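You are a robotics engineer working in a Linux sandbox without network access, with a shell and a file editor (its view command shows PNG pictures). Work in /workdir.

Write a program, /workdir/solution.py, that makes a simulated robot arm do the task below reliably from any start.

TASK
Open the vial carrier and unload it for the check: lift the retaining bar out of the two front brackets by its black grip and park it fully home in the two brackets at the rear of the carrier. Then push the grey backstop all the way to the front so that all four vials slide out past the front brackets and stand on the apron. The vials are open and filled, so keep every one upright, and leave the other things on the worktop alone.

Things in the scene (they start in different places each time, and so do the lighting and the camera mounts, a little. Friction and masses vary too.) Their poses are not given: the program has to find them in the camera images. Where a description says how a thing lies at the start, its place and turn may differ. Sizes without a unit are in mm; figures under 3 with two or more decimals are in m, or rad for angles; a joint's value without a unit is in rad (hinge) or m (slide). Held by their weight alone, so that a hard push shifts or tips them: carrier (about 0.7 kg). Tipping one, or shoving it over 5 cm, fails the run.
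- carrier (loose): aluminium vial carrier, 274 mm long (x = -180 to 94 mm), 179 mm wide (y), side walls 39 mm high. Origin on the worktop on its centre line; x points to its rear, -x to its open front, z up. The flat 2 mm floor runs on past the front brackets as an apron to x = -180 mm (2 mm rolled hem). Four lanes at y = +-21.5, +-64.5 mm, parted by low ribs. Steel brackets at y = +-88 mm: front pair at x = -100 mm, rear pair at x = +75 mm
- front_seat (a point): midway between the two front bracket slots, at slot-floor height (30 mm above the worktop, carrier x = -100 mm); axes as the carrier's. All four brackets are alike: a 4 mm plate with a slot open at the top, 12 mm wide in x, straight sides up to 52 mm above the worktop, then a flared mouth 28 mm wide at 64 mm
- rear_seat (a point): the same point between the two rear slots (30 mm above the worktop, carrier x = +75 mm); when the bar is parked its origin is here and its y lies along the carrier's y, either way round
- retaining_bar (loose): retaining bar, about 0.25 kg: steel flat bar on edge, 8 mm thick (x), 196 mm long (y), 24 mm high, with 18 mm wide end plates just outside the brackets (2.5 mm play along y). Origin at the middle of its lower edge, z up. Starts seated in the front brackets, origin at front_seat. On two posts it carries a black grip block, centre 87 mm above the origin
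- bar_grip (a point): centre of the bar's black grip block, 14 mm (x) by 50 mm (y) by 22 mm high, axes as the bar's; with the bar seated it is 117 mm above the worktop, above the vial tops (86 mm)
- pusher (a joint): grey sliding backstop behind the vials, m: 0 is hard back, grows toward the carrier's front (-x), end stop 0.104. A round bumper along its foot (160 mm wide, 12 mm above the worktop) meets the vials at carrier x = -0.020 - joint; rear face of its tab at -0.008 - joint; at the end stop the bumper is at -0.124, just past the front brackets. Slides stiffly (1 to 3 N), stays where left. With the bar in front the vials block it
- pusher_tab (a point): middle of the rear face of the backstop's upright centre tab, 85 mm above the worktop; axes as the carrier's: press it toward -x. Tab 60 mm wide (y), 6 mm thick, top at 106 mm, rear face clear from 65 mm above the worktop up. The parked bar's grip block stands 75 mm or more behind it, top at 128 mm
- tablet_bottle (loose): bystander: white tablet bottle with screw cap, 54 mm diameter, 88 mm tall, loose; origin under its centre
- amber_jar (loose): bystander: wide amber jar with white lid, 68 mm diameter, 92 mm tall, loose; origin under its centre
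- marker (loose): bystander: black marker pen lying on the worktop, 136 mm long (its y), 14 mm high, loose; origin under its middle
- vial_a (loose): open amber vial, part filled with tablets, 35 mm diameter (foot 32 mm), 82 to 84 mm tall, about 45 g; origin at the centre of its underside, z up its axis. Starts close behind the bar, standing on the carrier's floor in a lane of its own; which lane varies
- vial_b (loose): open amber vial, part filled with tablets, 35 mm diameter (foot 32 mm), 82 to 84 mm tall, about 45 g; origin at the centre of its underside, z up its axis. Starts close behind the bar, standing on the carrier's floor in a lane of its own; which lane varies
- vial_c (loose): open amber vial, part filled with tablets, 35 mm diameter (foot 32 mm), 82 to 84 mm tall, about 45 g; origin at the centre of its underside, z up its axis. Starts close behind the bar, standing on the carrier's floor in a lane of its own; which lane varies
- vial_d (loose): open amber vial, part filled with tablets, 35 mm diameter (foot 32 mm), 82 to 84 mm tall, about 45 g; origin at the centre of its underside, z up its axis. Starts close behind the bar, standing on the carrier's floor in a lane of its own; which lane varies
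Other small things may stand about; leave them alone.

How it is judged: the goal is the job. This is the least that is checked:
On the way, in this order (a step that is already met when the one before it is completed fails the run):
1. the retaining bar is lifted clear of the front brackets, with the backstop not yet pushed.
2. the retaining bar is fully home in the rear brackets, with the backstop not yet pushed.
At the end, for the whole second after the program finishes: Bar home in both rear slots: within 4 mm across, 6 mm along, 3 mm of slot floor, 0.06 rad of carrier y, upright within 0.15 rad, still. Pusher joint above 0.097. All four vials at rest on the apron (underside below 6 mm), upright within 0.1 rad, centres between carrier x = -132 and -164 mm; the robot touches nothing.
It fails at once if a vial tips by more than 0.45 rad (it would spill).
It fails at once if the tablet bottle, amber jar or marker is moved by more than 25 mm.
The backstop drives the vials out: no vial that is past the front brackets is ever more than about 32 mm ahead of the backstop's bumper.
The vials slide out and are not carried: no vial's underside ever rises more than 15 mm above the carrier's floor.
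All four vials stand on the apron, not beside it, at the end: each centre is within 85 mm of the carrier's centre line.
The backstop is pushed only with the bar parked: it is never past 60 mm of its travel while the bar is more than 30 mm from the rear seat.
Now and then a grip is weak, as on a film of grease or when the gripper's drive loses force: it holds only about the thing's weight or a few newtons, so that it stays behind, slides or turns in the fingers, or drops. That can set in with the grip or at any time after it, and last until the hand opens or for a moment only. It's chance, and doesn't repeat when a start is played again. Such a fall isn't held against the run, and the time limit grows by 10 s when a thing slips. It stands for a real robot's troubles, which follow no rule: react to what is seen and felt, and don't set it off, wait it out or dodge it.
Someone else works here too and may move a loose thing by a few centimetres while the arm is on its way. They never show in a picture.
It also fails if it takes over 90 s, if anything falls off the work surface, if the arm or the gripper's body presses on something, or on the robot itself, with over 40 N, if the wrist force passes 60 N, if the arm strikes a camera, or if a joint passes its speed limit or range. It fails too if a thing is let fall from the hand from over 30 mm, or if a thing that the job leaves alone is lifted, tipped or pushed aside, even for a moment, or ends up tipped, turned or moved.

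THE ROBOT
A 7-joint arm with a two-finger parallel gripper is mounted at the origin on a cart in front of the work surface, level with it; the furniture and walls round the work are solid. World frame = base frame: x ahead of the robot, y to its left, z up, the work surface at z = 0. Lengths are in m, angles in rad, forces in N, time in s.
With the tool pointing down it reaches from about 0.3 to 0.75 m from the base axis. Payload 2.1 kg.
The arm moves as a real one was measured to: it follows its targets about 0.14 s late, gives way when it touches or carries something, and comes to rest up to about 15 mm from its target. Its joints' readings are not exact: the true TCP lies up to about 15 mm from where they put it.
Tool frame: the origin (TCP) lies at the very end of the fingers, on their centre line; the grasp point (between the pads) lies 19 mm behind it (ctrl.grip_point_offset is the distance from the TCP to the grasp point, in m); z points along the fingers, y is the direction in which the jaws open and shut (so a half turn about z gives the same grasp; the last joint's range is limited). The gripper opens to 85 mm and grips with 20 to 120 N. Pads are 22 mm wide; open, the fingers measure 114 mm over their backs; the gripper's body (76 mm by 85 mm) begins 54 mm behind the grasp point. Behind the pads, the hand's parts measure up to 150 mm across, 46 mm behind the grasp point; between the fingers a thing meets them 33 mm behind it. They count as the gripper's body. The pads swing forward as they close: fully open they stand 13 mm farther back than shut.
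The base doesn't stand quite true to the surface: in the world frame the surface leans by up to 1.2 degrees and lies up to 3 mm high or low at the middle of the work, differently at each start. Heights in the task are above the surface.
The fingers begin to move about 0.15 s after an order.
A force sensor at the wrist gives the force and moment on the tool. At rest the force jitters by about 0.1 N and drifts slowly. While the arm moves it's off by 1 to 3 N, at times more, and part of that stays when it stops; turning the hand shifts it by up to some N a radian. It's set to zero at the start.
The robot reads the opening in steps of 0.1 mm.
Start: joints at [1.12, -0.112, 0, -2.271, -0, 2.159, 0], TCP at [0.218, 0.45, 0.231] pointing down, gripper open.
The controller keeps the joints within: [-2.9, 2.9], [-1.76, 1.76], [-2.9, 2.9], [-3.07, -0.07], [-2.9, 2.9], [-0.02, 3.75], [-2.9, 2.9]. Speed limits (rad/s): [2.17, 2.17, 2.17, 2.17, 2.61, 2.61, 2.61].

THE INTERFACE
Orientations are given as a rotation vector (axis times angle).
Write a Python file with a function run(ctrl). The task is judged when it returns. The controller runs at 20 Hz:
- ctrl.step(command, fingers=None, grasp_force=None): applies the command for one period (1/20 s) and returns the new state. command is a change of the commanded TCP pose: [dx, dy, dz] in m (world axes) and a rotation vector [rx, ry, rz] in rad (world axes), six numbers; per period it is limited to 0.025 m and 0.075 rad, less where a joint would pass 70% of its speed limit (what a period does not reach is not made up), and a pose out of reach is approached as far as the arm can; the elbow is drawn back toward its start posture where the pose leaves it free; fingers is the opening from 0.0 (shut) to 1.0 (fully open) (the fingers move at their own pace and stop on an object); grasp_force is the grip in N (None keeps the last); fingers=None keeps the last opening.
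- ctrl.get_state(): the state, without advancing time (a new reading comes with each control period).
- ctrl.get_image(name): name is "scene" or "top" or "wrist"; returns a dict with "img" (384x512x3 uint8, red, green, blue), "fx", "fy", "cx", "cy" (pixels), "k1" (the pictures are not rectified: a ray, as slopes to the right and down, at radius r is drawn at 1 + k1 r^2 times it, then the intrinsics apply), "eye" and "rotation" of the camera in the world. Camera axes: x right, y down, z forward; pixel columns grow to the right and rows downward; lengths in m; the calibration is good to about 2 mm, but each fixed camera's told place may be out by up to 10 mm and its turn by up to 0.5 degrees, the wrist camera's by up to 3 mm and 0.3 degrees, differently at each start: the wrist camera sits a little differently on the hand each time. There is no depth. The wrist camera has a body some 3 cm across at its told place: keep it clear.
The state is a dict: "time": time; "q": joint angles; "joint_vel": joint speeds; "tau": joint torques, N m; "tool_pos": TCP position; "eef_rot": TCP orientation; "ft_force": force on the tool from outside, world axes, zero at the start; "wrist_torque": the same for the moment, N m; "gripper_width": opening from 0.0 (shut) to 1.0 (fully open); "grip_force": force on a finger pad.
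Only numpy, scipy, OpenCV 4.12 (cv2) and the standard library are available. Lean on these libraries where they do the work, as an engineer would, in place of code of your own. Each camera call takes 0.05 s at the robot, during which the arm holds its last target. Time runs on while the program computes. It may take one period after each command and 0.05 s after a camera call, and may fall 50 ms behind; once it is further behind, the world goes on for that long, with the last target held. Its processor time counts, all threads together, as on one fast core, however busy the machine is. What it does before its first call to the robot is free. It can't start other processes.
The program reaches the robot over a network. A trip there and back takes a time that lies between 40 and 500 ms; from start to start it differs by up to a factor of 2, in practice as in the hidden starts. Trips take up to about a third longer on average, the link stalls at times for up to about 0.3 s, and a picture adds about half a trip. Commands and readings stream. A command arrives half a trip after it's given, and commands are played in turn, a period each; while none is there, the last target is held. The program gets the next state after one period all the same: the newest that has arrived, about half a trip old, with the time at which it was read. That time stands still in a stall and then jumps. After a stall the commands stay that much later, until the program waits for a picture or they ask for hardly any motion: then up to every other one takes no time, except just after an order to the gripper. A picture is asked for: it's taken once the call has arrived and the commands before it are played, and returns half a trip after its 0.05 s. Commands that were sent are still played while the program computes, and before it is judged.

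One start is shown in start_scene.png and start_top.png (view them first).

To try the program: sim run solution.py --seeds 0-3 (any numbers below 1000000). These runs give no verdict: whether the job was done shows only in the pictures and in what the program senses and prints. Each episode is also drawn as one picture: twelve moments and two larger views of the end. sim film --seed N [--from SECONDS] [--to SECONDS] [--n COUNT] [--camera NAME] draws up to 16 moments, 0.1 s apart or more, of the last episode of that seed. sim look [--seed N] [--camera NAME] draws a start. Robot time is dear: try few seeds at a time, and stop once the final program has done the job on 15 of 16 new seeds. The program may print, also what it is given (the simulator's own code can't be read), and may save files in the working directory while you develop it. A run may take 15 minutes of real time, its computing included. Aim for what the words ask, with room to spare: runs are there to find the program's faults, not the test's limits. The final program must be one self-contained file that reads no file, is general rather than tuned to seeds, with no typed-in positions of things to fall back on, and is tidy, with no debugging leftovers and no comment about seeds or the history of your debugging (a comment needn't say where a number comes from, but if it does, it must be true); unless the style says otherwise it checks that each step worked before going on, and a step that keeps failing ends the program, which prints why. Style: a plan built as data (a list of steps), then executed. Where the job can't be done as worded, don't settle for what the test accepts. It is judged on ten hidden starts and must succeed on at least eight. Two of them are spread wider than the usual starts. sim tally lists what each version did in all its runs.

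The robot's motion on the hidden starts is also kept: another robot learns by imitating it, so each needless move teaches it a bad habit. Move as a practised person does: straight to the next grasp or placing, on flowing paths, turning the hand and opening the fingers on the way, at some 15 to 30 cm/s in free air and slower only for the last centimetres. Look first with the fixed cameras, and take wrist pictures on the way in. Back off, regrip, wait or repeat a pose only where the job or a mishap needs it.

View /workdir/start_scene.png

View /workdir/start_top.png

```bash
cd /workdir; ls -la; sim --help; sim run --help; sim look --help; sim film --help; nproc; python3 -V; python3 -c "import matplotlib; print(matplotlib.__version__)"
```

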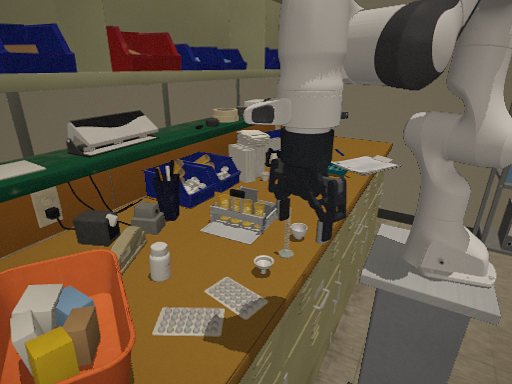

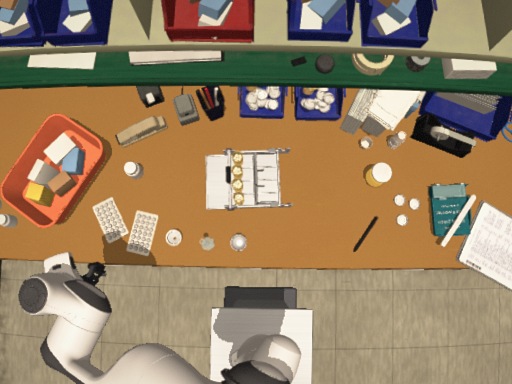

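```text
total 608
drwxr-xr-x  3 agent agent   4096 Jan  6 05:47 .
drwxr-xr-x 23 root  root    4096 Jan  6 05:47 ..
drwxr-xr-x  2 agent agent   4096 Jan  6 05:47 pics
-rw-r--r--  1 agent agent 311971 Jan  1  1970 start_scene.png
-rw-r--r--  1 agent agent 293651 Jan  1  1970 start_top.png
usage: sim [-h] {run,look,film,tally} ...

positional arguments:
  {run,look,film,tally}

options:
  -h, --help            show this help message and exit
usage: sim run [-h] [--seeds SEEDS] [--film] program

positional arguments:
  program

options:
  -h, --help     show this help message and exit
  --seeds SEEDS
  --film
usage: sim look [-h] [--seed SEED] [--camera CAMERA]

options:
  -h, --help       show this help message and exit
  --seed SEED
  --camera CAMERA
usage: sim film [-h] [--seed SEED] [--from START] [--to STOP] [--n N]
                [--camera CAMERA]

options:
  -h, --help       show this help message and exit
  --seed SEED
  --from START
  --to STOP
  --n N
  --camera CAMERA
4
Python 3.13.15
Traceback (most recent call last):
  File "<string>", line 1, in <module>
    import matplotlib; print(matplotlib.__version__)
    ^^^^^^^^^^^^^^^^^
ModuleNotFoundError: No module named 'matplotlib'
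```

```bash
cd /workdir; for s in 0 1 2 3 4 5; do sim look --seed $s --camera top; done; sim look --seed 0 --camera wrist; sim look --seed 0; ls pics
```

```text
picture: /workdir/pics/look_1.png
picture: /workdir/pics/look_2.png
picture: /workdir/pics/look_3.png
picture: /workdir/pics/look_4.png
picture: /workdir/pics/look_5.png
picture: /workdir/pics/look_6.png
picture: /workdir/pics/look_7.png
picture: /workdir/pics/look_8.png
look_1.png
look_2.png
look_3.png
look_4.png
look_5.png
look_6.png
look_7.png
look_8.png
```

```bash
cd /workdir; python3 -c "
import cv2,numpy as np
im=[cv2.imread(f'pics/look_{i}.png') for i in range(1,9)]
print([i.shape for i in im])
im=[cv2.resize(i,(512,384)) for i in im]
cv2.imwrite('m.png',np.vstack([np.hstack(im[0:3]),np.hstack(im[3:6]),np.hstack(im[6:8]+[im[0]*0])]))"
```

View /workdir/m.png

```text
[(384, 512, 3), (384, 512, 3), (384, 512, 3), (384, 512, 3), (384, 512, 3), (384, 512, 3), (384, 512, 3), (384, 512, 3)]
```

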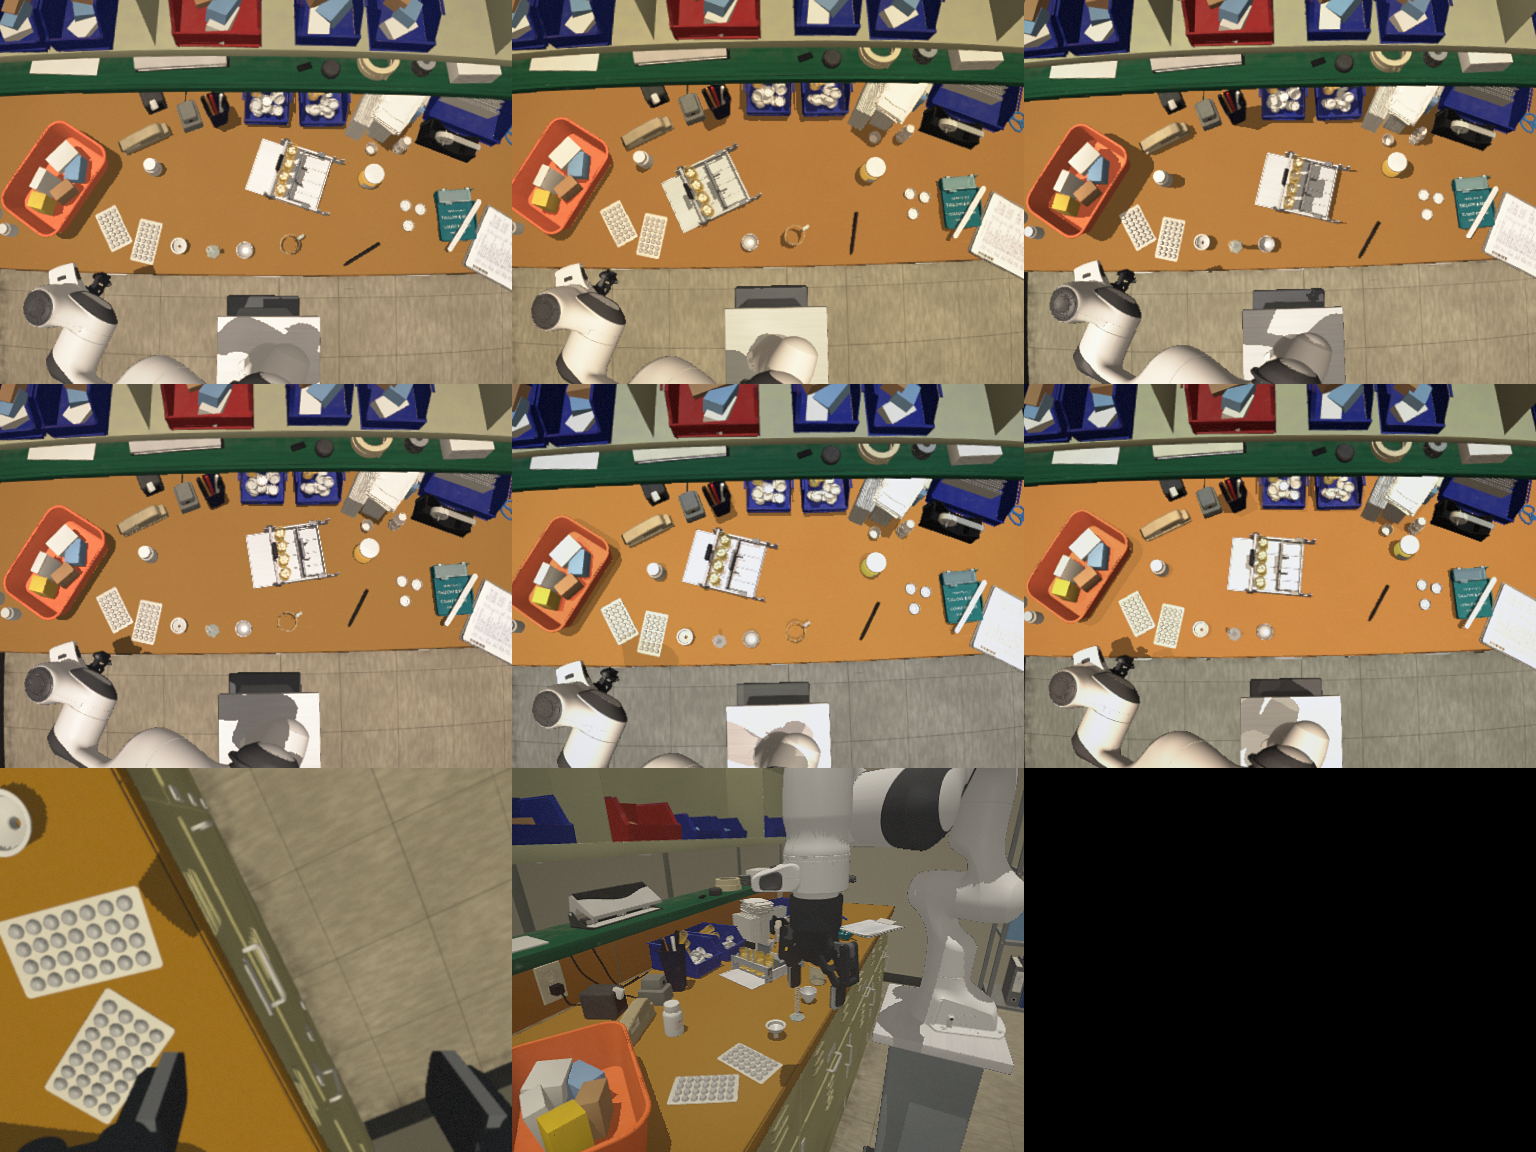

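```bash
cd /workdir; mkdir -p d; cat > probe0.py <<'E'
import numpy as np, pickle, time, os
def run(ctrl):
    np.set_printoptions(precision=4,suppress=True)
    s=ctrl.get_state(); print(s); print([a for a in dir(ctrl) if not a.startswith('_')], ctrl.grip_point_offset)
    out={}
    for n in ('top','scene','wrist'):
        im=ctrl.get_image(n); out[n]=im
        print(n,{k:v for k,v in im.items() if k!='img'}, ctrl.get_state()['time'])
    out['s']=s
    k=len(os.listdir('/workdir/d'))
    pickle.dump(out,open(f'/workdir/d/p0_{k}.pkl','wb'))
    for i in range(10):
        s=ctrl.step(np.zeros(6)); print(s['time'],end=' ')
E
sim run probe0.py --seeds 0-1; ls d
```

```text
seed 0: ran (3.67 s)
  peaks (forces smoothed over 0.04 s; joint_speed as a share of its limit): {'wrist_N': 0.02, 'joint_speed': 0.0}
  printed:
    {'time': 0.0, 'q': array([ 1.12  , -0.1117,  0.0001, -2.2714, -0.    ,  2.159 ,  0.    ]), 'joint_vel': array([-0.0006, -0.0002, -0.0006, -0.    ,  0.0002,  0.0012,  0.0001]), 'tau': array([ -0.1407, -26.4693,  -0.2679,  22.4005,   0.5696,   2.4572,
            -0.063 ]), 'tool_pos': array([0.2177, 0.4498, 0.231 ]), 'eef_rot': array([ 2.6614,  1.6685, -0.001 ]), 'ft_force': array([0., 0., 0.]), 'wrist_torque': array([-0.0032, -0.0021, -0.0049]), 'grip_force': 0.0, 'gripper_width': 0.9994262295081966}
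    ['IKError', 'get_image', 'get_state', 'grip_point_offset', 'step'] 0.0187
    top {'fx': 438.24571612065347, 'fy': 438.24571612065347, 'cx': 253.81799574899614, 'cy': 189.27376901234325, 'k1': -0.1601237282816254, 'eye': array([0.3032, 0.0349, 1.3925]), 'rotation': array([-2.1221,  2.1243, -0.1818])} 0.3917
    scene {'fx': 314.5549171410748, 'fy': 314.5549171410748, 'cx': 257.9892349522627, 'cy': 191.4941728683699, 'k1': -0.014113372949682993, 'eye': array([0.0689, 0.8677, 0.4876]), 'rotation': array([-0.5238,  2.3479, -1.5592])} 0.9667
    wrist {'fx': 427.52917656006815, 'fy': 427.52917656006815, 'cx': 261.28340250192406, 'cy': 193.31591089151613, 'k1': -0.06564174345650443, 'eye': array([0.1953, 0.3661, 0.3738]), 'rotation': array([0.6766, 2.9504, 0.4961])} 1.525
    1.575 1.625 1.675 1.725 1.775 1.825 1.875 1.925 1.975 2.025 
seed 1: ran (3.63 s)
  peaks (forces smoothed over 0.04 s; joint_speed as a share of its limit): {'wrist_N': 0.03, 'joint_speed': 0.0}
  printed:
    {'time': 0.0, 'q': array([ 1.12  , -0.1117,  0.    , -2.2715,  0.    ,  2.1591, -0.    ]), 'joint_vel': array([-0.0005, -0.0001,  0.0007,  0.0009,  0.0008,  0.0005, -0.    ]), 'tau': array([ -0.4082, -26.0054,  -0.5522,  22.569 ,   0.5825,   2.4989,
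            -0.0619]), 'tool_pos': array([0.2177, 0.4498, 0.231 ]), 'eef_rot': array([ 2.6614,  1.6686, -0.0009]), 'ft_force': array([0., 0., 0.]), 'wrist_torque': array([ 0.0048, -0.011 ,  0.0033]), 'grip_force': 0.0, 'gripper_width': 0.9994262295081966}
    ['IKError', 'get_image', 'get_state', 'grip_point_offset', 'step'] 0.0187
    top {'fx': 438.24571612065347, 'fy': 438.24571612065347, 'cx': 253.81799574899614, 'cy': 189.27376901234325, 'k1': -0.1601237282816254, 'eye': array([0.3204, 0.0427, 1.3854]), 'rotation': array([-2.1307,  2.171 , -0.1544])} 0.3917
    scene {'fx': 314.5549171410748, 'fy': 314.5549171410748, 'cx': 257.9892349522627, 'cy': 191.4941728683699, 'k1': -0.014113372949682993, 'eye': array([0.0945, 0.8931, 0.4804]), 'rotation': array([-0.6039,  2.3358, -1.5622])} 0.9333
    wrist {'fx': 427.52917656006815, 'fy': 427.52917656006815, 'cx': 261.28340250192406, 'cy': 193.31591089151613, 'k1': -0.06564174345650443, 'eye': array([0.1953, 0.3661, 0.3738]), 'rotation': array([0.6766, 2.9504, 0.4961])} 1.4833
    1.5333 1.5833 1.6333 1.6833 1.7333 1.7917 1.8333 1.8833 1.9333 1.9917 
seed 0 drawn, picture: /workdir/pics/film_2_0.png
seed 1 drawn, picture: /workdir/pics/film_2_1.png
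2 run
p0_0.pkl
p0_1.pkl
```

```bash
cd /workdir; python3 -c "
import pickle,numpy as np,cv2
from scipy.spatial.transform import Rotation as R
np.set_printoptions(precision=4,suppress=True)
d=pickle.load(open('d/p0_0.pkl','rb'));s=d['s'];w=d['wrist']
Rt=R.from_rotvec(s['eef_rot']).as_matrix();Rc=R.from_rotvec(w['rotation']).as_matrix()
print(Rt);print(Rt.T@(w['eye']-s['tool_pos']));print(Rt.T@Rc)
for n in('top','scene'):print(R.from_rotvec(d[n]['rotation']).as_matrix())
a=cv2.resize(d['top']['img'][110:250,210:380,::-1],None,fx=6,fy=6,interpolation=cv2.INTER_CUBIC)
cv2.imwrite('m.png',a)
a=cv2.imread('start_scene.png')[170:260,185:305]
cv2.imwrite('m2.png',cv2.resize(a,None,fx=8,fy=8,interpolation=cv2.INTER_CUBIC))
"
```

View /workdir/m.png

View /workdir/m2.png

```text
[[ 0.4357  0.9001 -0.0003]
 [ 0.9001 -0.4357 -0.0006]
 [-0.0007 -0.     -1.    ]]
[-0.0852  0.0163 -0.1427]
[[ 0.0001  0.9448  0.3277]
 [-1.      0.0001  0.0001]
 [ 0.     -0.3277  0.9448]]
[[-0.0189 -0.9901  0.1389]
 [-0.9998  0.0184 -0.0052]
 [ 0.0026 -0.139  -0.9903]]
[[-0.8777 -0.1918  0.4391]
 [-0.479   0.3329 -0.8122]
 [ 0.0096 -0.9232 -0.3841]]
```

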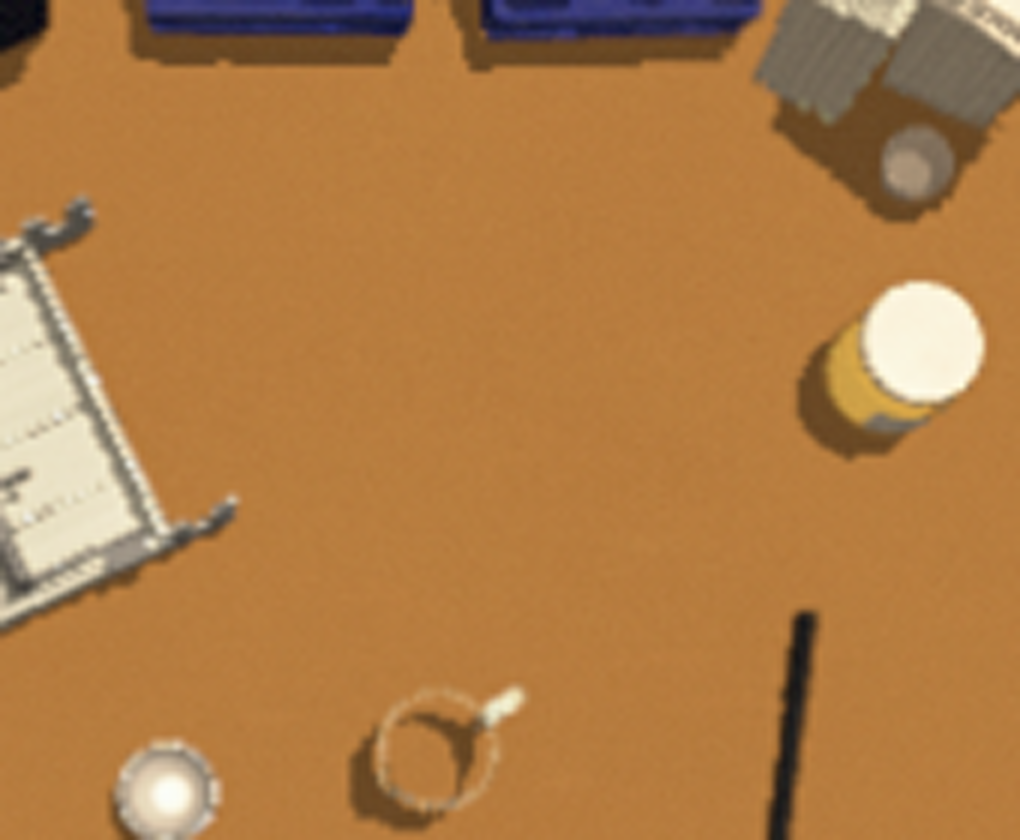

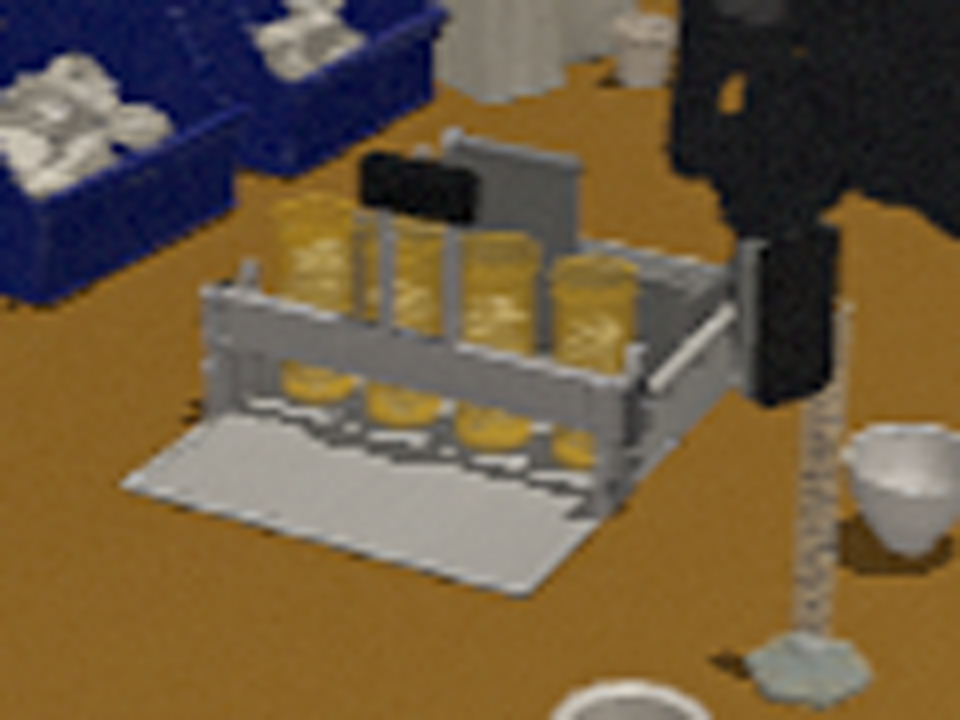

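```bash
cd /workdir; cat > lib0.py <<'E'
import numpy as np, cv2
from scipy.spatial.transform import Rotation as Rot
def rz(a): return Rot.from_rotvec([0,0,a]).as_matrix()
class View:
    def __init__(s,shot):
        s.img=shot['img']; s.eye=np.array(shot['eye'],float); s.R=Rot.from_rotvec(shot['rotation']).as_matrix()
        s.f=np.array([shot['fx'],shot['fy']]); s.c=np.array([shot['cx'],shot['cy']]); s.k1=shot['k1']
    def project(s,P):
        p=(np.asarray(P)-s.eye)@s.R; n=p[...,:2]/p[...,2:]
        return n*(1+s.k1*(n*n).sum(-1,keepdims=True))*s.f+s.c
    def sample(s,img,P):
        uv=s.project(P).astype(np.float32)
        return cv2.remap(img,uv[...,0],uv[...,1],cv2.INTER_LINEAR,borderMode=cv2.BORDER_REPLICATE)
def find_top(v):
    cell=0.005
    xs=np.arange(0.2,0.9,cell); ys=np.arange(-0.6,0.6,cell)
    X,Y=np.meshgrid(xs,ys,indexing='ij')
    rgb=v.img.astype(np.float32)
    sat=(rgb.max(2)-rgb.min(2))/(rgb.max(2)+1)
    grey=np.clip((0.5-sat)/0.2,0,1).astype(np.float32)
    bright=rgb.max(2)/255
    dark=np.clip((0.35-bright)/0.15,0,1).astype(np.float32)
    def plan(im,z): return v.sample(im,np.dstack([X,Y,X*0+z]))
    G=plan(grey,0.01); D=plan(dark,0.125)
    n=42; a=np.arange(-n,n+1)*cell; A,B=np.meshgrid(a,a,indexing='ij')
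    best=(-9,)
    for yaw in np.radians(np.arange(-180,180,5)):
        x=A*np.cos(yaw)+B*np.sin(yaw)-0.06; y=-A*np.sin(yaw)+B*np.cos(yaw)
        body=(x>-.18)&(x<.055)&(abs(y)<.09); ring=(x>-.205)&(x<.08)&(abs(y)<.115)&~body
        vials=(abs(x+.077)<.015)&body
        body&=~vials
        grip=(abs(x+.1)<.008)&(abs(y)<.025)
        sc=cv2.matchTemplate(G,(body/body.sum()-ring/ring.sum()).astype(np.float32),cv2.TM_CCORR)
        sc+=0.3*cv2.matchTemplate(D,(grip/grip.sum()).astype(np.float32),cv2.TM_CCORR)
        _,m,_,(j,i)=cv2.minMaxLoc(sc)
        if m>best[0]: best=(m,np.array([xs[i+n],ys[j+n],0])+rz(yaw)@[.06,0,0],yaw)
    return best
E
cat > probe1.py <<'E'
import numpy as np, pickle, time, os
exec(open('/workdir/lib0.py').read())
def run(ctrl):
    np.set_printoptions(precision=4,suppress=True)
    s=ctrl.get_state(); log=[]; ims=[]
    top=ctrl.get_image('top'); t=time.process_time(); sc,o,yaw=find_top(View(top)); print(sc,o,yaw,time.process_time()-t)
    C=dict(p=s['tool_pos'].copy(),R=Rot.from_rotvec(s['eef_rot']))
    Rc=rz(yaw); Rt=Rot.from_matrix(Rc@np.diag([-1,1,-1]))
    def step(d,f=None):
        s=ctrl.step(d,f); C['p']=C['p']+d[:3]; C['R']=Rot.from_rotvec(d[3:])*C['R']; log.append((C['p'].copy(),C['R'].as_rotvec(),s)); return s
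    def go(pl,T,hold=12,f=None):
        p=o+Rc@pl; dp=p-C['p']; dr=(Rt*C['R'].inv()).as_rotvec(); n=int(T*20)
        u=np.linspace(0,1,n+1); u=u**3*(10-15*u+6*u*u)
        for du in np.diff(u): step(np.r_[dp,dr]*du,f)
        for i in range(hold): s=step(np.zeros(6))
        ims.append((ctrl.get_image('wrist'),ctrl.get_state()))
        print(pl,'err',s['tool_pos']-C['p'],(Rot.from_rotvec(s['eef_rot'])*C['R'].inv()).as_rotvec(),s['ft_force'],s['q'])
    go([-.06,0,.25],2.8)
    go([-.1,0,.19],1)
    go([-.1,0,.16],1,f=.6)
    go([.0,0,.21],1.2)
    go([.075,0,.21],1.2)
    go([.075,0,.15],1.2,f=0)
    go([.02,0,.15],1.2)
    pickle.dump(dict(top=top,o=o,yaw=yaw,log=log,ims=ims,scene=ctrl.get_image('scene')),open(f'/workdir/d/p1_{int(abs(top["eye"][0])*1e5)}.pkl','wb'))
E
python3 -c "
from lib0 import *
import pickle
for k in (0,1):print(find_top(View(pickle.load(open(f'd/p0_{k}.pkl','rb'))['top'])))
"; sim run probe1.py --seeds 0-2; ls d
```

```text
(1.026137113571167, array([0.5353571 , 0.17062153, 0.        ]), np.float64(-1.1344640137963142))
(0.9426959753036499, array([ 0.58947086, -0.12795555,  0.        ]), np.float64(-1.8325957145940461))
seed 0: ran (20.3 s, 0.07 s of it while the program computed)
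  peaks (forces smoothed over 0.04 s; joint_speed as a share of its limit): {'wrist_N': 0.99, 'joint_speed': 0.4}
  printed:
    0.9426959753036499 [ 0.5895 -0.128   0.    ] -1.8325957145940461 0.12408907300000005
    [-0.06, 0, 0.25] err [-0.0021 -0.001  -0.0036] [-0.013  -0.0078 -0.0066] [-1.3847  0.1526 -0.1031] [ 0.2911  0.196  -0.4309 -1.8688  0.0787  2.0555 -1.4709]
    [-0.1, 0, 0.19] err [-0.0007  0.0013 -0.0031] [0.0069 0.0111 0.0143] [-1.4319  0.147   0.2233] [ 0.1477  0.2839 -0.2145 -1.8848  0.0786  2.1496 -1.4255]
    [-0.1, 0, 0.16] err [-0.0006  0.0029 -0.0009] [0.0175 0.0091 0.0107] [-1.6289  0.2442  0.4059] [ 0.0593  0.3135 -0.1198 -1.9132  0.0672  2.2133 -1.4152]
    [0.0, 0, 0.21] err [ 0.0069  0.0019 -0.0066] [ 0.0129 -0.009  -0.0166] [-1.2471  0.4344  0.1816] [-0.113   0.2312 -0.1073 -1.9132  0.0466  2.1488 -1.5351]
    [0.075, 0, 0.21] err [ 0.0062  0.0019 -0.0068] [ 0.0101 -0.0095 -0.0158] [-1.1424  0.2906  0.3128] [-0.2475  0.2312 -0.0947 -1.9132  0.0409  2.1487 -1.655 ]
    [0.075, 0, 0.15] err [ 0.0009  0.0041 -0.0012] [ 0.016   0.0061 -0.0149] [-1.5763  0.1537  0.3422] [-0.281   0.2942 -0.0579 -1.9687  0.0385  2.2512 -1.655 ]
    [0.02, 0, 0.15] err [ 0.0016  0.0018 -0.0014] [0.0237 0.0056 0.0096] [-1.977  -0.392   0.0139] [-0.253   0.2942  0.0022 -1.9689  0.0269  2.2515 -1.5865]
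seed 1: ran (20.11 s)
  peaks (forces smoothed over 0.04 s; joint_speed as a share of its limit): {'wrist_N': 0.85, 'joint_speed': 0.41}
  printed:
    1.026137113571167 [0.5354 0.1706 0.    ] -1.1344640137963142 0.100694536
    [-0.06, 0, 0.25] err [-0.0014 -0.0039 -0.0025] [-0.0098 -0.017  -0.0076] [ 2.1908  4.3118 -0.2574] [ 0.6804  0.0228 -0.2654 -2.0717 -0.0114  2.1052 -1.5786]
    [-0.1, 0, 0.19] err [ 0.0009 -0.0042 -0.0014] [-0.0199  0.0032  0.0212] [1.6394 4.1051 0.0189] [ 0.6108  0.1124 -0.1273 -2.1125 -0.0025  2.2122 -1.5426]
    [-0.1, 0, 0.16] err [ 0.0008 -0.0043  0.0002] [-0.0169  0.0034  0.0212] [2.1548 3.965  0.2124] [ 0.5607  0.1507 -0.0774 -2.1418 -0.0025  2.2813 -1.5426]
    [0.0, 0, 0.21] err [ 0.0038 -0.0015 -0.0079] [-0.0104 -0.0088 -0.0095] [ 2.0956  4.0128 -0.126 ] [ 0.4068  0.1061 -0.1002 -2.0866 -0.0025  2.1974 -1.689 ]
    [0.075, 0, 0.21] err [-0.0023 -0.0027 -0.0026] [-0.0119 -0.0129 -0.0081] [1.9087 4.075  0.086 ] [ 0.2779  0.1202 -0.1    -2.0547 -0.0025  2.1849 -1.819 ]
    [0.075, 0, 0.15] err [-0.0003 -0.0024 -0.0007] [-0.0168  0.0085 -0.0065] [ 2.0798  3.7645 -0.0802] [ 0.2392  0.2179 -0.0606 -2.0789 -0.0025  2.2849 -1.819 ]
    [0.02, 0, 0.15] err [ 0.0059 -0.0019 -0.0066] [-0.0048  0.0154  0.0165] [ 2.2695  3.9932 -0.1461] [ 0.2625  0.2147  0.0054 -2.0992 -0.0025  2.2977 -1.7543]
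seed 2: ran (19.66 s, 0.05 s of it while the program computed)
  peaks (forces smoothed over 0.04 s; joint_speed as a share of its limit): {'wrist_N': 0.87, 'joint_speed': 0.35}
  printed:
    0.9524465203285217 [ 0.5345 -0.083   0.    ] -1.8325957145940461 0.09994853999999997
    [-0.06, 0, 0.25] err [-0.0024 -0.002  -0.0029] [-0.0164 -0.0109 -0.0053] [0.0785 0.3243 0.3437] [ 0.3905  0.0044 -0.4336 -2.0948 -0.0165  2.1102 -1.3384]
    [-0.1, 0, 0.19] err [-0.0013 -0.0035 -0.0024] [-0.0165  0.012   0.0211] [ 0.2515 -0.1056  0.3365] [ 0.2421  0.1223 -0.2227 -2.1049  0.0132  2.2121 -1.3172]
    [-0.1, 0, 0.16] err [-0.001  -0.0027 -0.0001] [-0.0105  0.0106  0.0205] [0.2212 0.1724 0.1156] [ 0.1491  0.1595 -0.1285 -2.1317  0.0132  2.2792 -1.316 ]
    [0.0, 0, 0.21] err [ 0.0086  0.     -0.0059] [ 0.0021 -0.0023 -0.0139] [ 0.3225  0.1084 -0.4445] [-0.021   0.0619 -0.1331 -2.1379  0.0132  2.2013 -1.4566]
    [0.075, 0, 0.21] err [ 0.0094 -0.0005 -0.007 ] [ 0.0034  0.0002 -0.0139] [0.1989 0.1545 0.0836] [-0.1645  0.0588 -0.127  -2.144   0.0131  2.2012 -1.5942]
    [0.075, 0, 0.15] err [-0.0002  0.002  -0.0007] [ 0.0041  0.0105 -0.0125] [-0.0033  0.1867 -0.1624] [-0.2164  0.1159 -0.0743 -2.2212  0.0132  2.3255 -1.5958]
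    [0.02, 0, 0.15] err [-0.0018 -0.0003 -0.0008] [0.012  0.0086 0.0127] [ 0.1213  0.1827 -0.1016] [-0.1996  0.1159  0.004  -2.2212  0.0131  2.3262 -1.5264]
seed 0 drawn, picture: /workdir/pics/film_5_0.png
seed 1 drawn, picture: /workdir/pics/film_5_1.png
seed 2 drawn, picture: /workdir/pics/film_5_2.png
3 run
p0_0.pkl
p0_1.pkl
p1_28233.pkl
p1_30318.pkl
p1_32044.pkl
```

```bash
cd /workdir; python3 -c "
import pickle,numpy as np,cv2
d=pickle.load(open('d/p1_30318.pkl','rb'))
im=[i[0]['img'][...,::-1] for i in d['ims']]+[d['scene']['img'][...,::-1]]*2
cv2.imwrite('m.png',np.vstack([np.hstack(im[k:k+3]) for k in (0,3,6)]))
cv2.imwrite('m2.png',cv2.resize(im[1],None,fx=3,fy=3,interpolation=cv2.INTER_CUBIC))
cv2.imwrite('m3.png',cv2.resize(im[4],None,fx=3,fy=3,interpolation=cv2.INTER_CUBIC))
"
```

View /workdir/m.png

View /workdir/m2.png

View /workdir/m3.png

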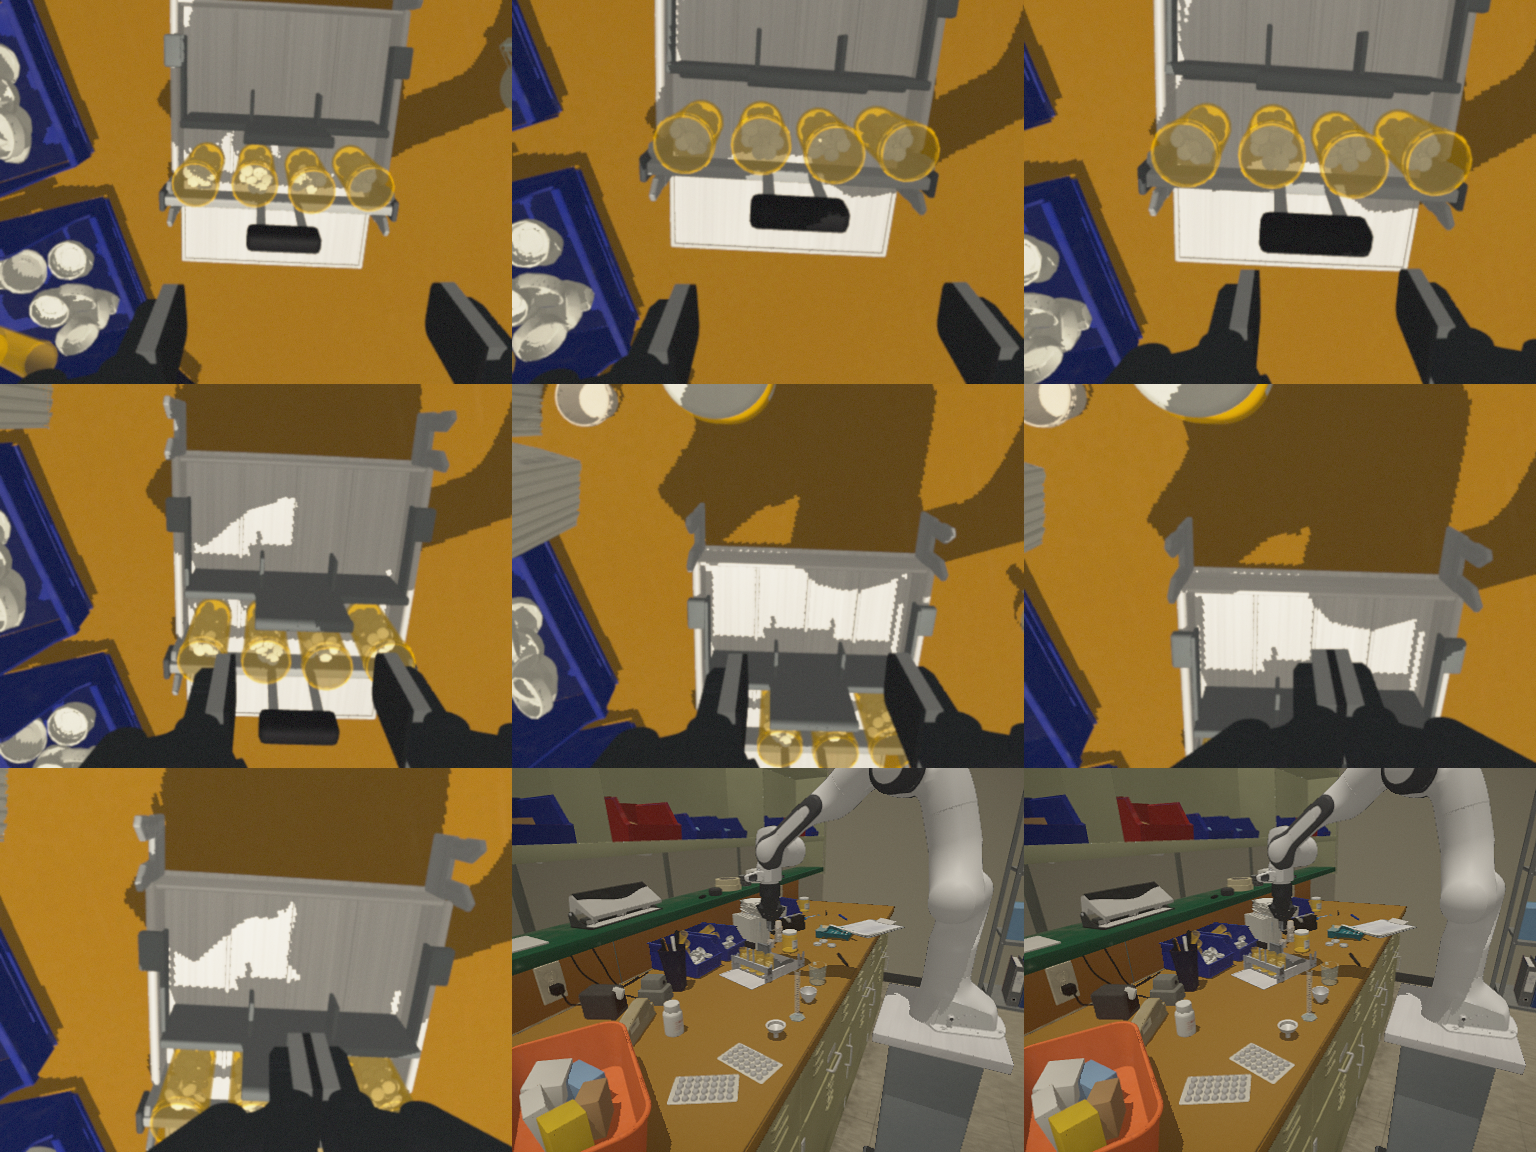

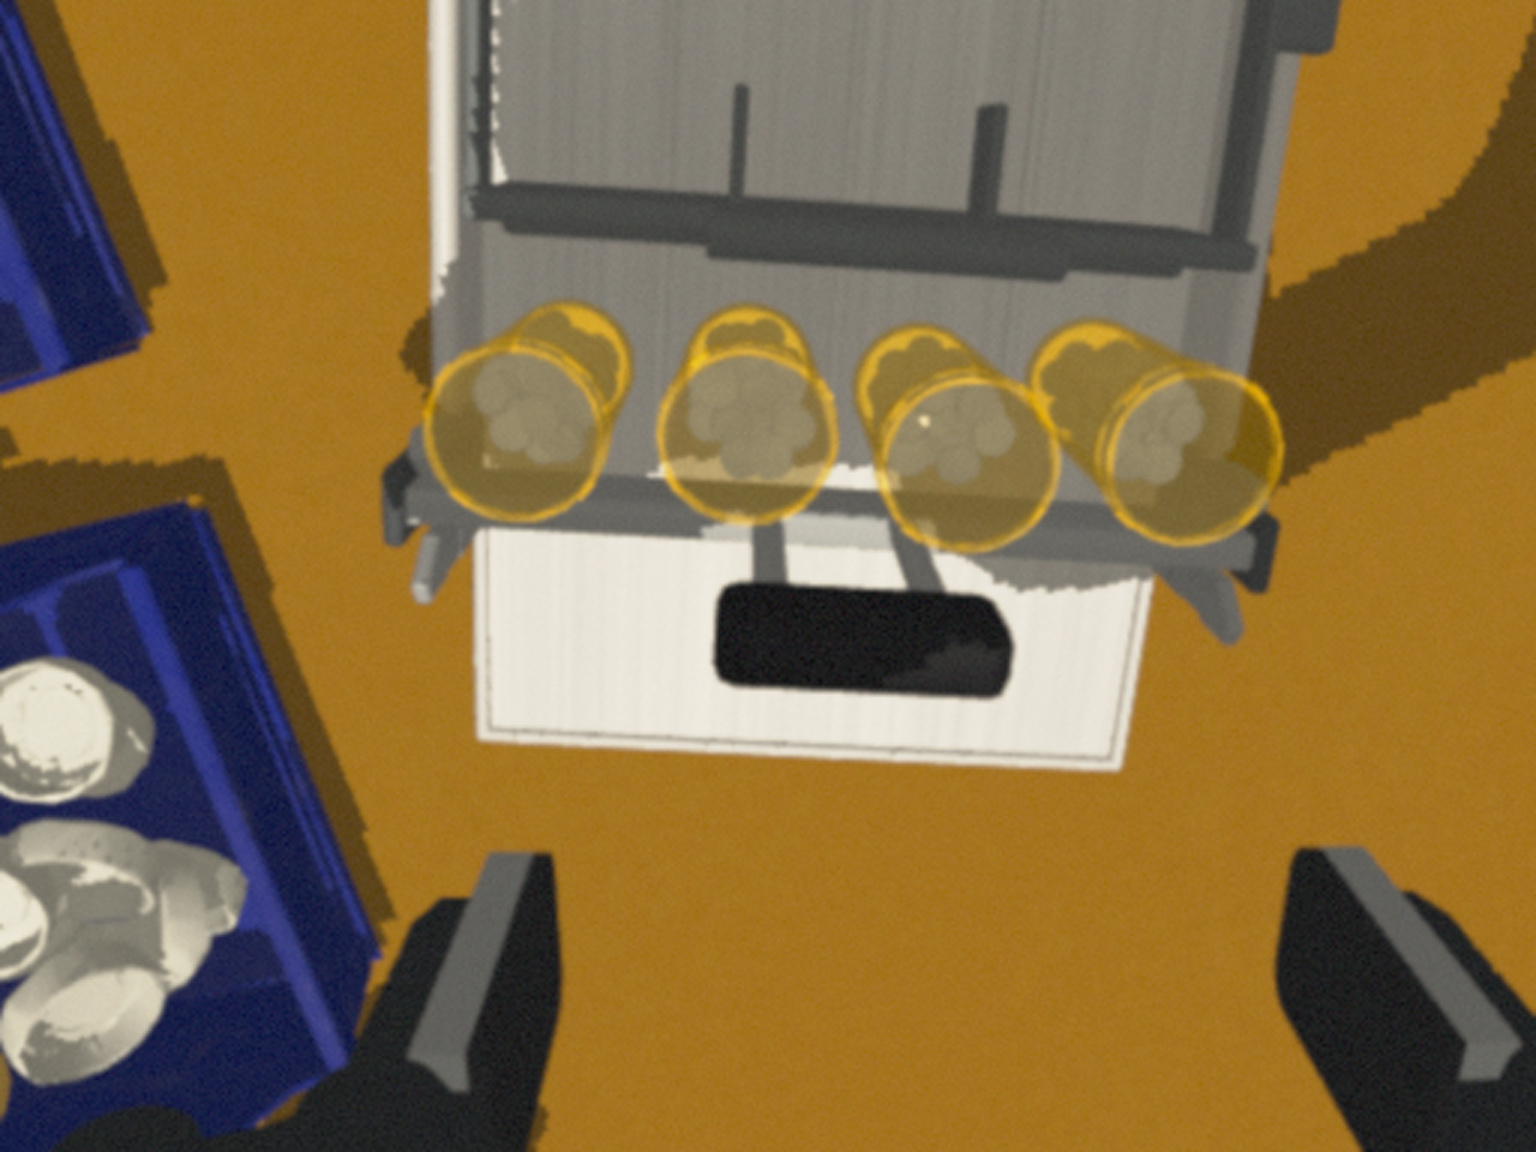

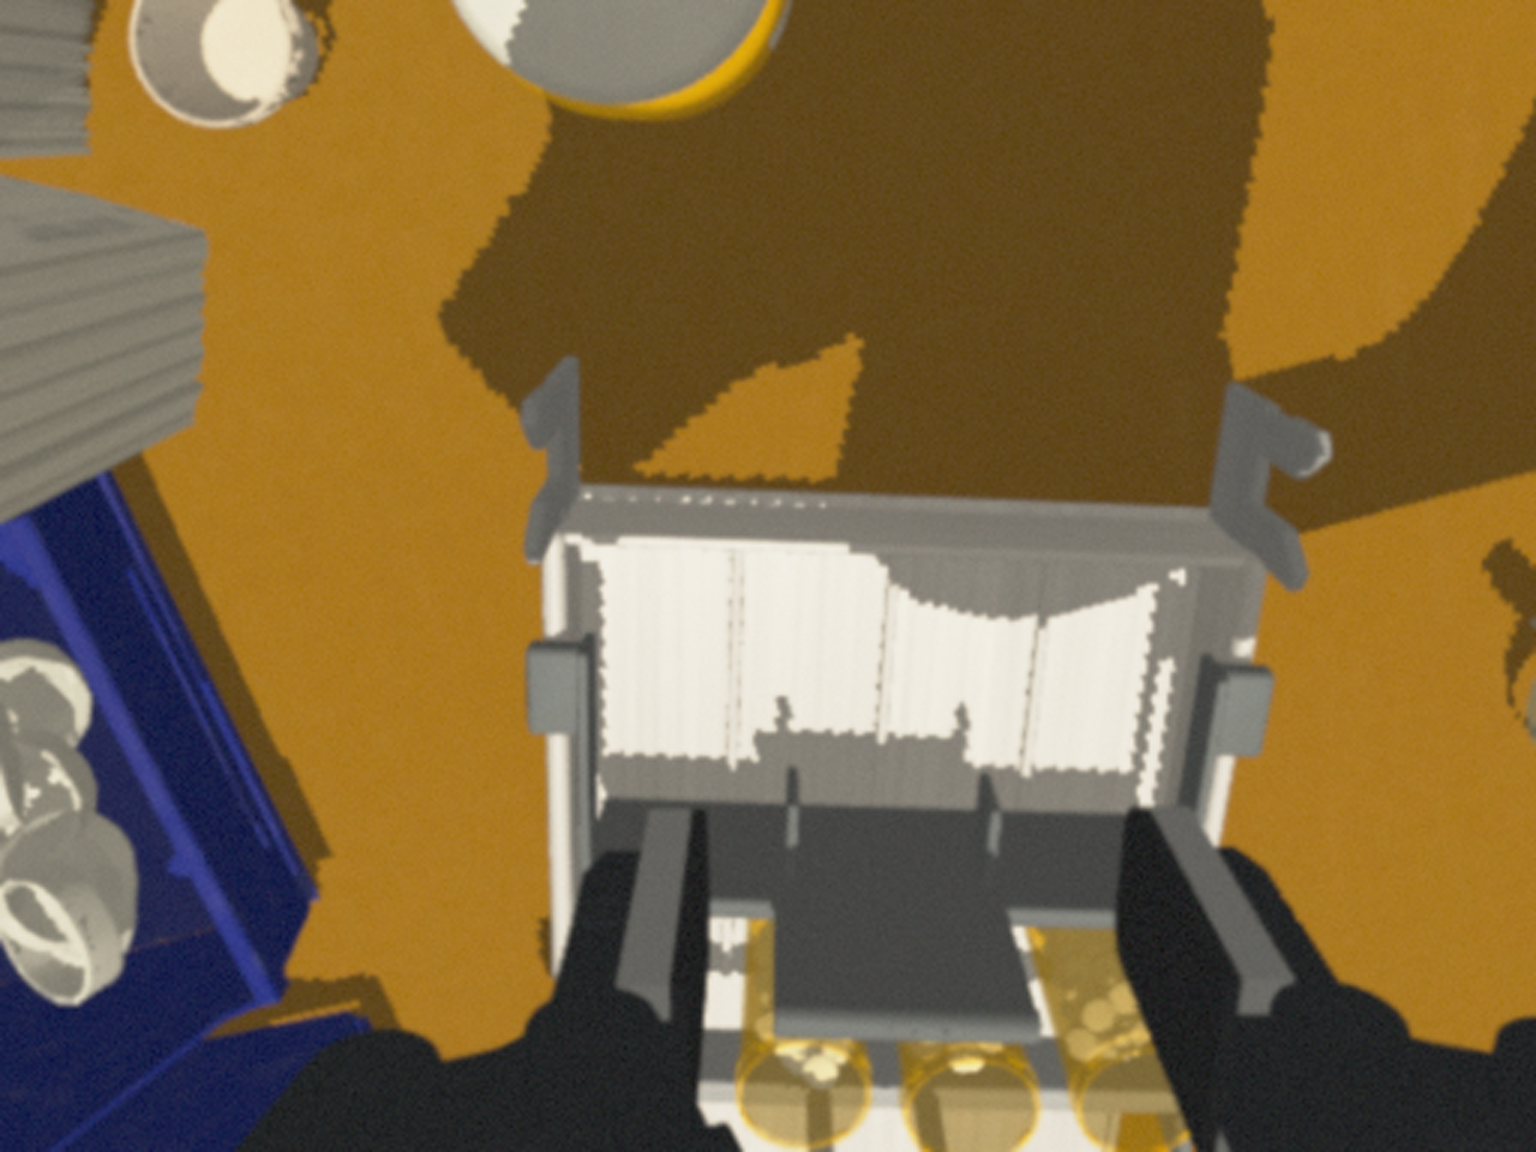

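```bash
cd /workdir; cat > kin.py <<'E'
import numpy as np
from scipy.spatial.transform import Rotation as Rot
DH=[(0,.333,0),(0,0,-np.pi/2),(0,.316,np.pi/2),(.0825,0,np.pi/2),(-.0825,.384,-np.pi/2),(0,0,np.pi/2),(.088,0,np.pi/2)]
def fk(q,L=0.107):
    T=np.eye(4); Z=[];O=[]
    for (a,d,al),t in zip(DH,q):
        ca,sa,c,s=np.cos(al),np.sin(al),np.cos(t),np.sin(t)
        T=T@np.array([[c,-s,0,a],[s*ca,c*ca,-sa,-d*sa],[s*sa,c*sa,ca,d*ca],[0,0,0,1]])
        Z.append(T[:3,2]);O.append(T[:3,3])
    p=T[:3,3]+L*T[:3,2]; Z=np.array(Z)
    return p,T[:3,:3],np.vstack([np.cross(Z,p-np.array(O)).T,Z.T])
def plot(series,fn,h=220,w=1400):
    import cv2
    out=[]
    for name,ys in series:
        im=np.full((h,w,3),255,np.uint8); ys=np.atleast_2d(np.array(ys).T).T if np.ndim(ys)==1 else np.array(ys)
        lo,hi=min(ys.min(),0),max(ys.max(),0); hi+=1e-9
        Y=lambda v:(h-5-(v-lo)/(hi-lo)*(h-10))
        cv2.line(im,(0,int(Y(0))),(w,int(Y(0))),(200,200,200))
        for k in range(0,len(ys),20): x=int(k*w/len(ys)); cv2.line(im,(x,0),(x,h),(235,235,235))
        for k in range(ys.shape[1]):
            cv2.polylines(im,[np.c_[np.arange(len(ys))*w/len(ys),Y(ys[:,k])].astype(np.int32)],False,[(0,0,255),(0,150,0),(255,0,0),(0,0,0)][k%4],1,cv2.LINE_AA)
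        cv2.putText(im,f'{name} [{lo:.4f},{hi:.4f}]',(5,15),0,.5,(0,0,0)); im[-1]=0; out.append(im)
    cv2.imwrite(fn,np.vstack(out))
E
cat > an1.py <<'E'
from kin import *
import pickle,glob
np.set_printoptions(precision=4,suppress=True,linewidth=160)
d=pickle.load(open('d/p1_30318.pkl','rb')); log=d['log']
for k in (0,60,200):
    s=log[k][2]; p,R,J=fk(s['q']); print(R.T@(s['tool_pos']-p), Rot.from_matrix(R.T@Rot.from_rotvec(s['eef_rot']).as_matrix()).as_rotvec())
s=log[0][2];p,R,J=fk(s['q']);L=.107+(R.T@(s['tool_pos']-p))[2];Ro=R.T@Rot.from_rotvec(s['eef_rot']).as_matrix()
q0=np.array([1.12,-0.112,0,-2.271,0,2.159,0])
Q=np.array([l[2]['q'] for l in log]); T=np.array([l[2]['time'] for l in log])
print(np.diff(T)[:100])
def sim(k):
    q=q0.copy();out=[]
    for pc,rc,_ in log:
        for it in range(3):
            p,R,J=fk(q,L); e=np.r_[pc-p,(Rot.from_rotvec(rc)*Rot.from_matrix(R@Ro).inv()).as_rotvec()]
            Ji=np.linalg.pinv(J); q=q+Ji@e
            if it==0:q=q+k*(np.eye(7)-Ji@J)@(q0-q)
        out.append(q)
    return np.array(out)
for k in (0,.01,.02,.03,.05,.1):
    qc=sim(k); print(k,np.sqrt(((qc[:-6]-Q[6:])**2).mean(0)))
plot([(f'q{j+1}',np.c_[Q[:,j]-Q[80,j],sim(.02)[:,j]-Q[80,j]][60:]) for j in range(7)],'m.png',h=170)
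E
python3 an1.py
```

View /workdir/m.png

```text
[ 0.     -0.      0.1734] [ 0. -0. -0.]
[ 0.     -0.      0.1734] [0. 0. 0.]
[0.     0.     0.1734] [0. 0. 0.]
[0.05   0.0416 0.0584 0.0416 0.05   0.05   0.05   0.0584 0.05   0.0416 0.0584 0.05   0.05   0.05   0.05   0.0416 0.0584 0.05   0.05   0.05   0.05   0.05
 0.05   0.0416 0.0584 0.05   0.05   0.05   0.05   0.05   0.0416 0.0584 0.05   0.05   0.05   0.0416 0.05   0.0584 0.05   0.0416 0.0584 0.05   0.05   0.05
 0.0416 0.0584 0.05   0.05   0.05   0.0416 0.0584 0.05   0.05   0.05   0.05   0.05   0.05   0.0416 0.0584 0.0416 0.0584 0.05   0.05   0.05   0.0416 0.0584
 0.05   0.625  0.0416 0.0584 0.05   0.05   0.0416 0.0584 0.0416 0.0584 0.05   0.05   0.05   0.05   0.05   0.05   0.05   0.05   0.05   0.05   0.05   0.05
 0.05   0.0416 0.0584 0.05   0.0416 0.0584 0.0416 0.0584 0.0416 0.0584 0.05   0.625 ]
0 [0.5057 0.0763 0.5513 0.0448 0.1949 0.03   0.1478]
0.01 [0.3194 0.0513 0.3479 0.0452 0.1063 0.0254 0.096 ]
0.02 [0.2783 0.0485 0.3034 0.0453 0.0897 0.0253 0.0877]
0.03 [0.2647 0.0474 0.2886 0.0453 0.084  0.0253 0.0852]
0.05 [0.2553 0.0463 0.2784 0.0453 0.0797 0.0253 0.0835]
0.1 [0.2505 0.0451 0.2728 0.0452 0.0768 0.0253 0.0822]
```

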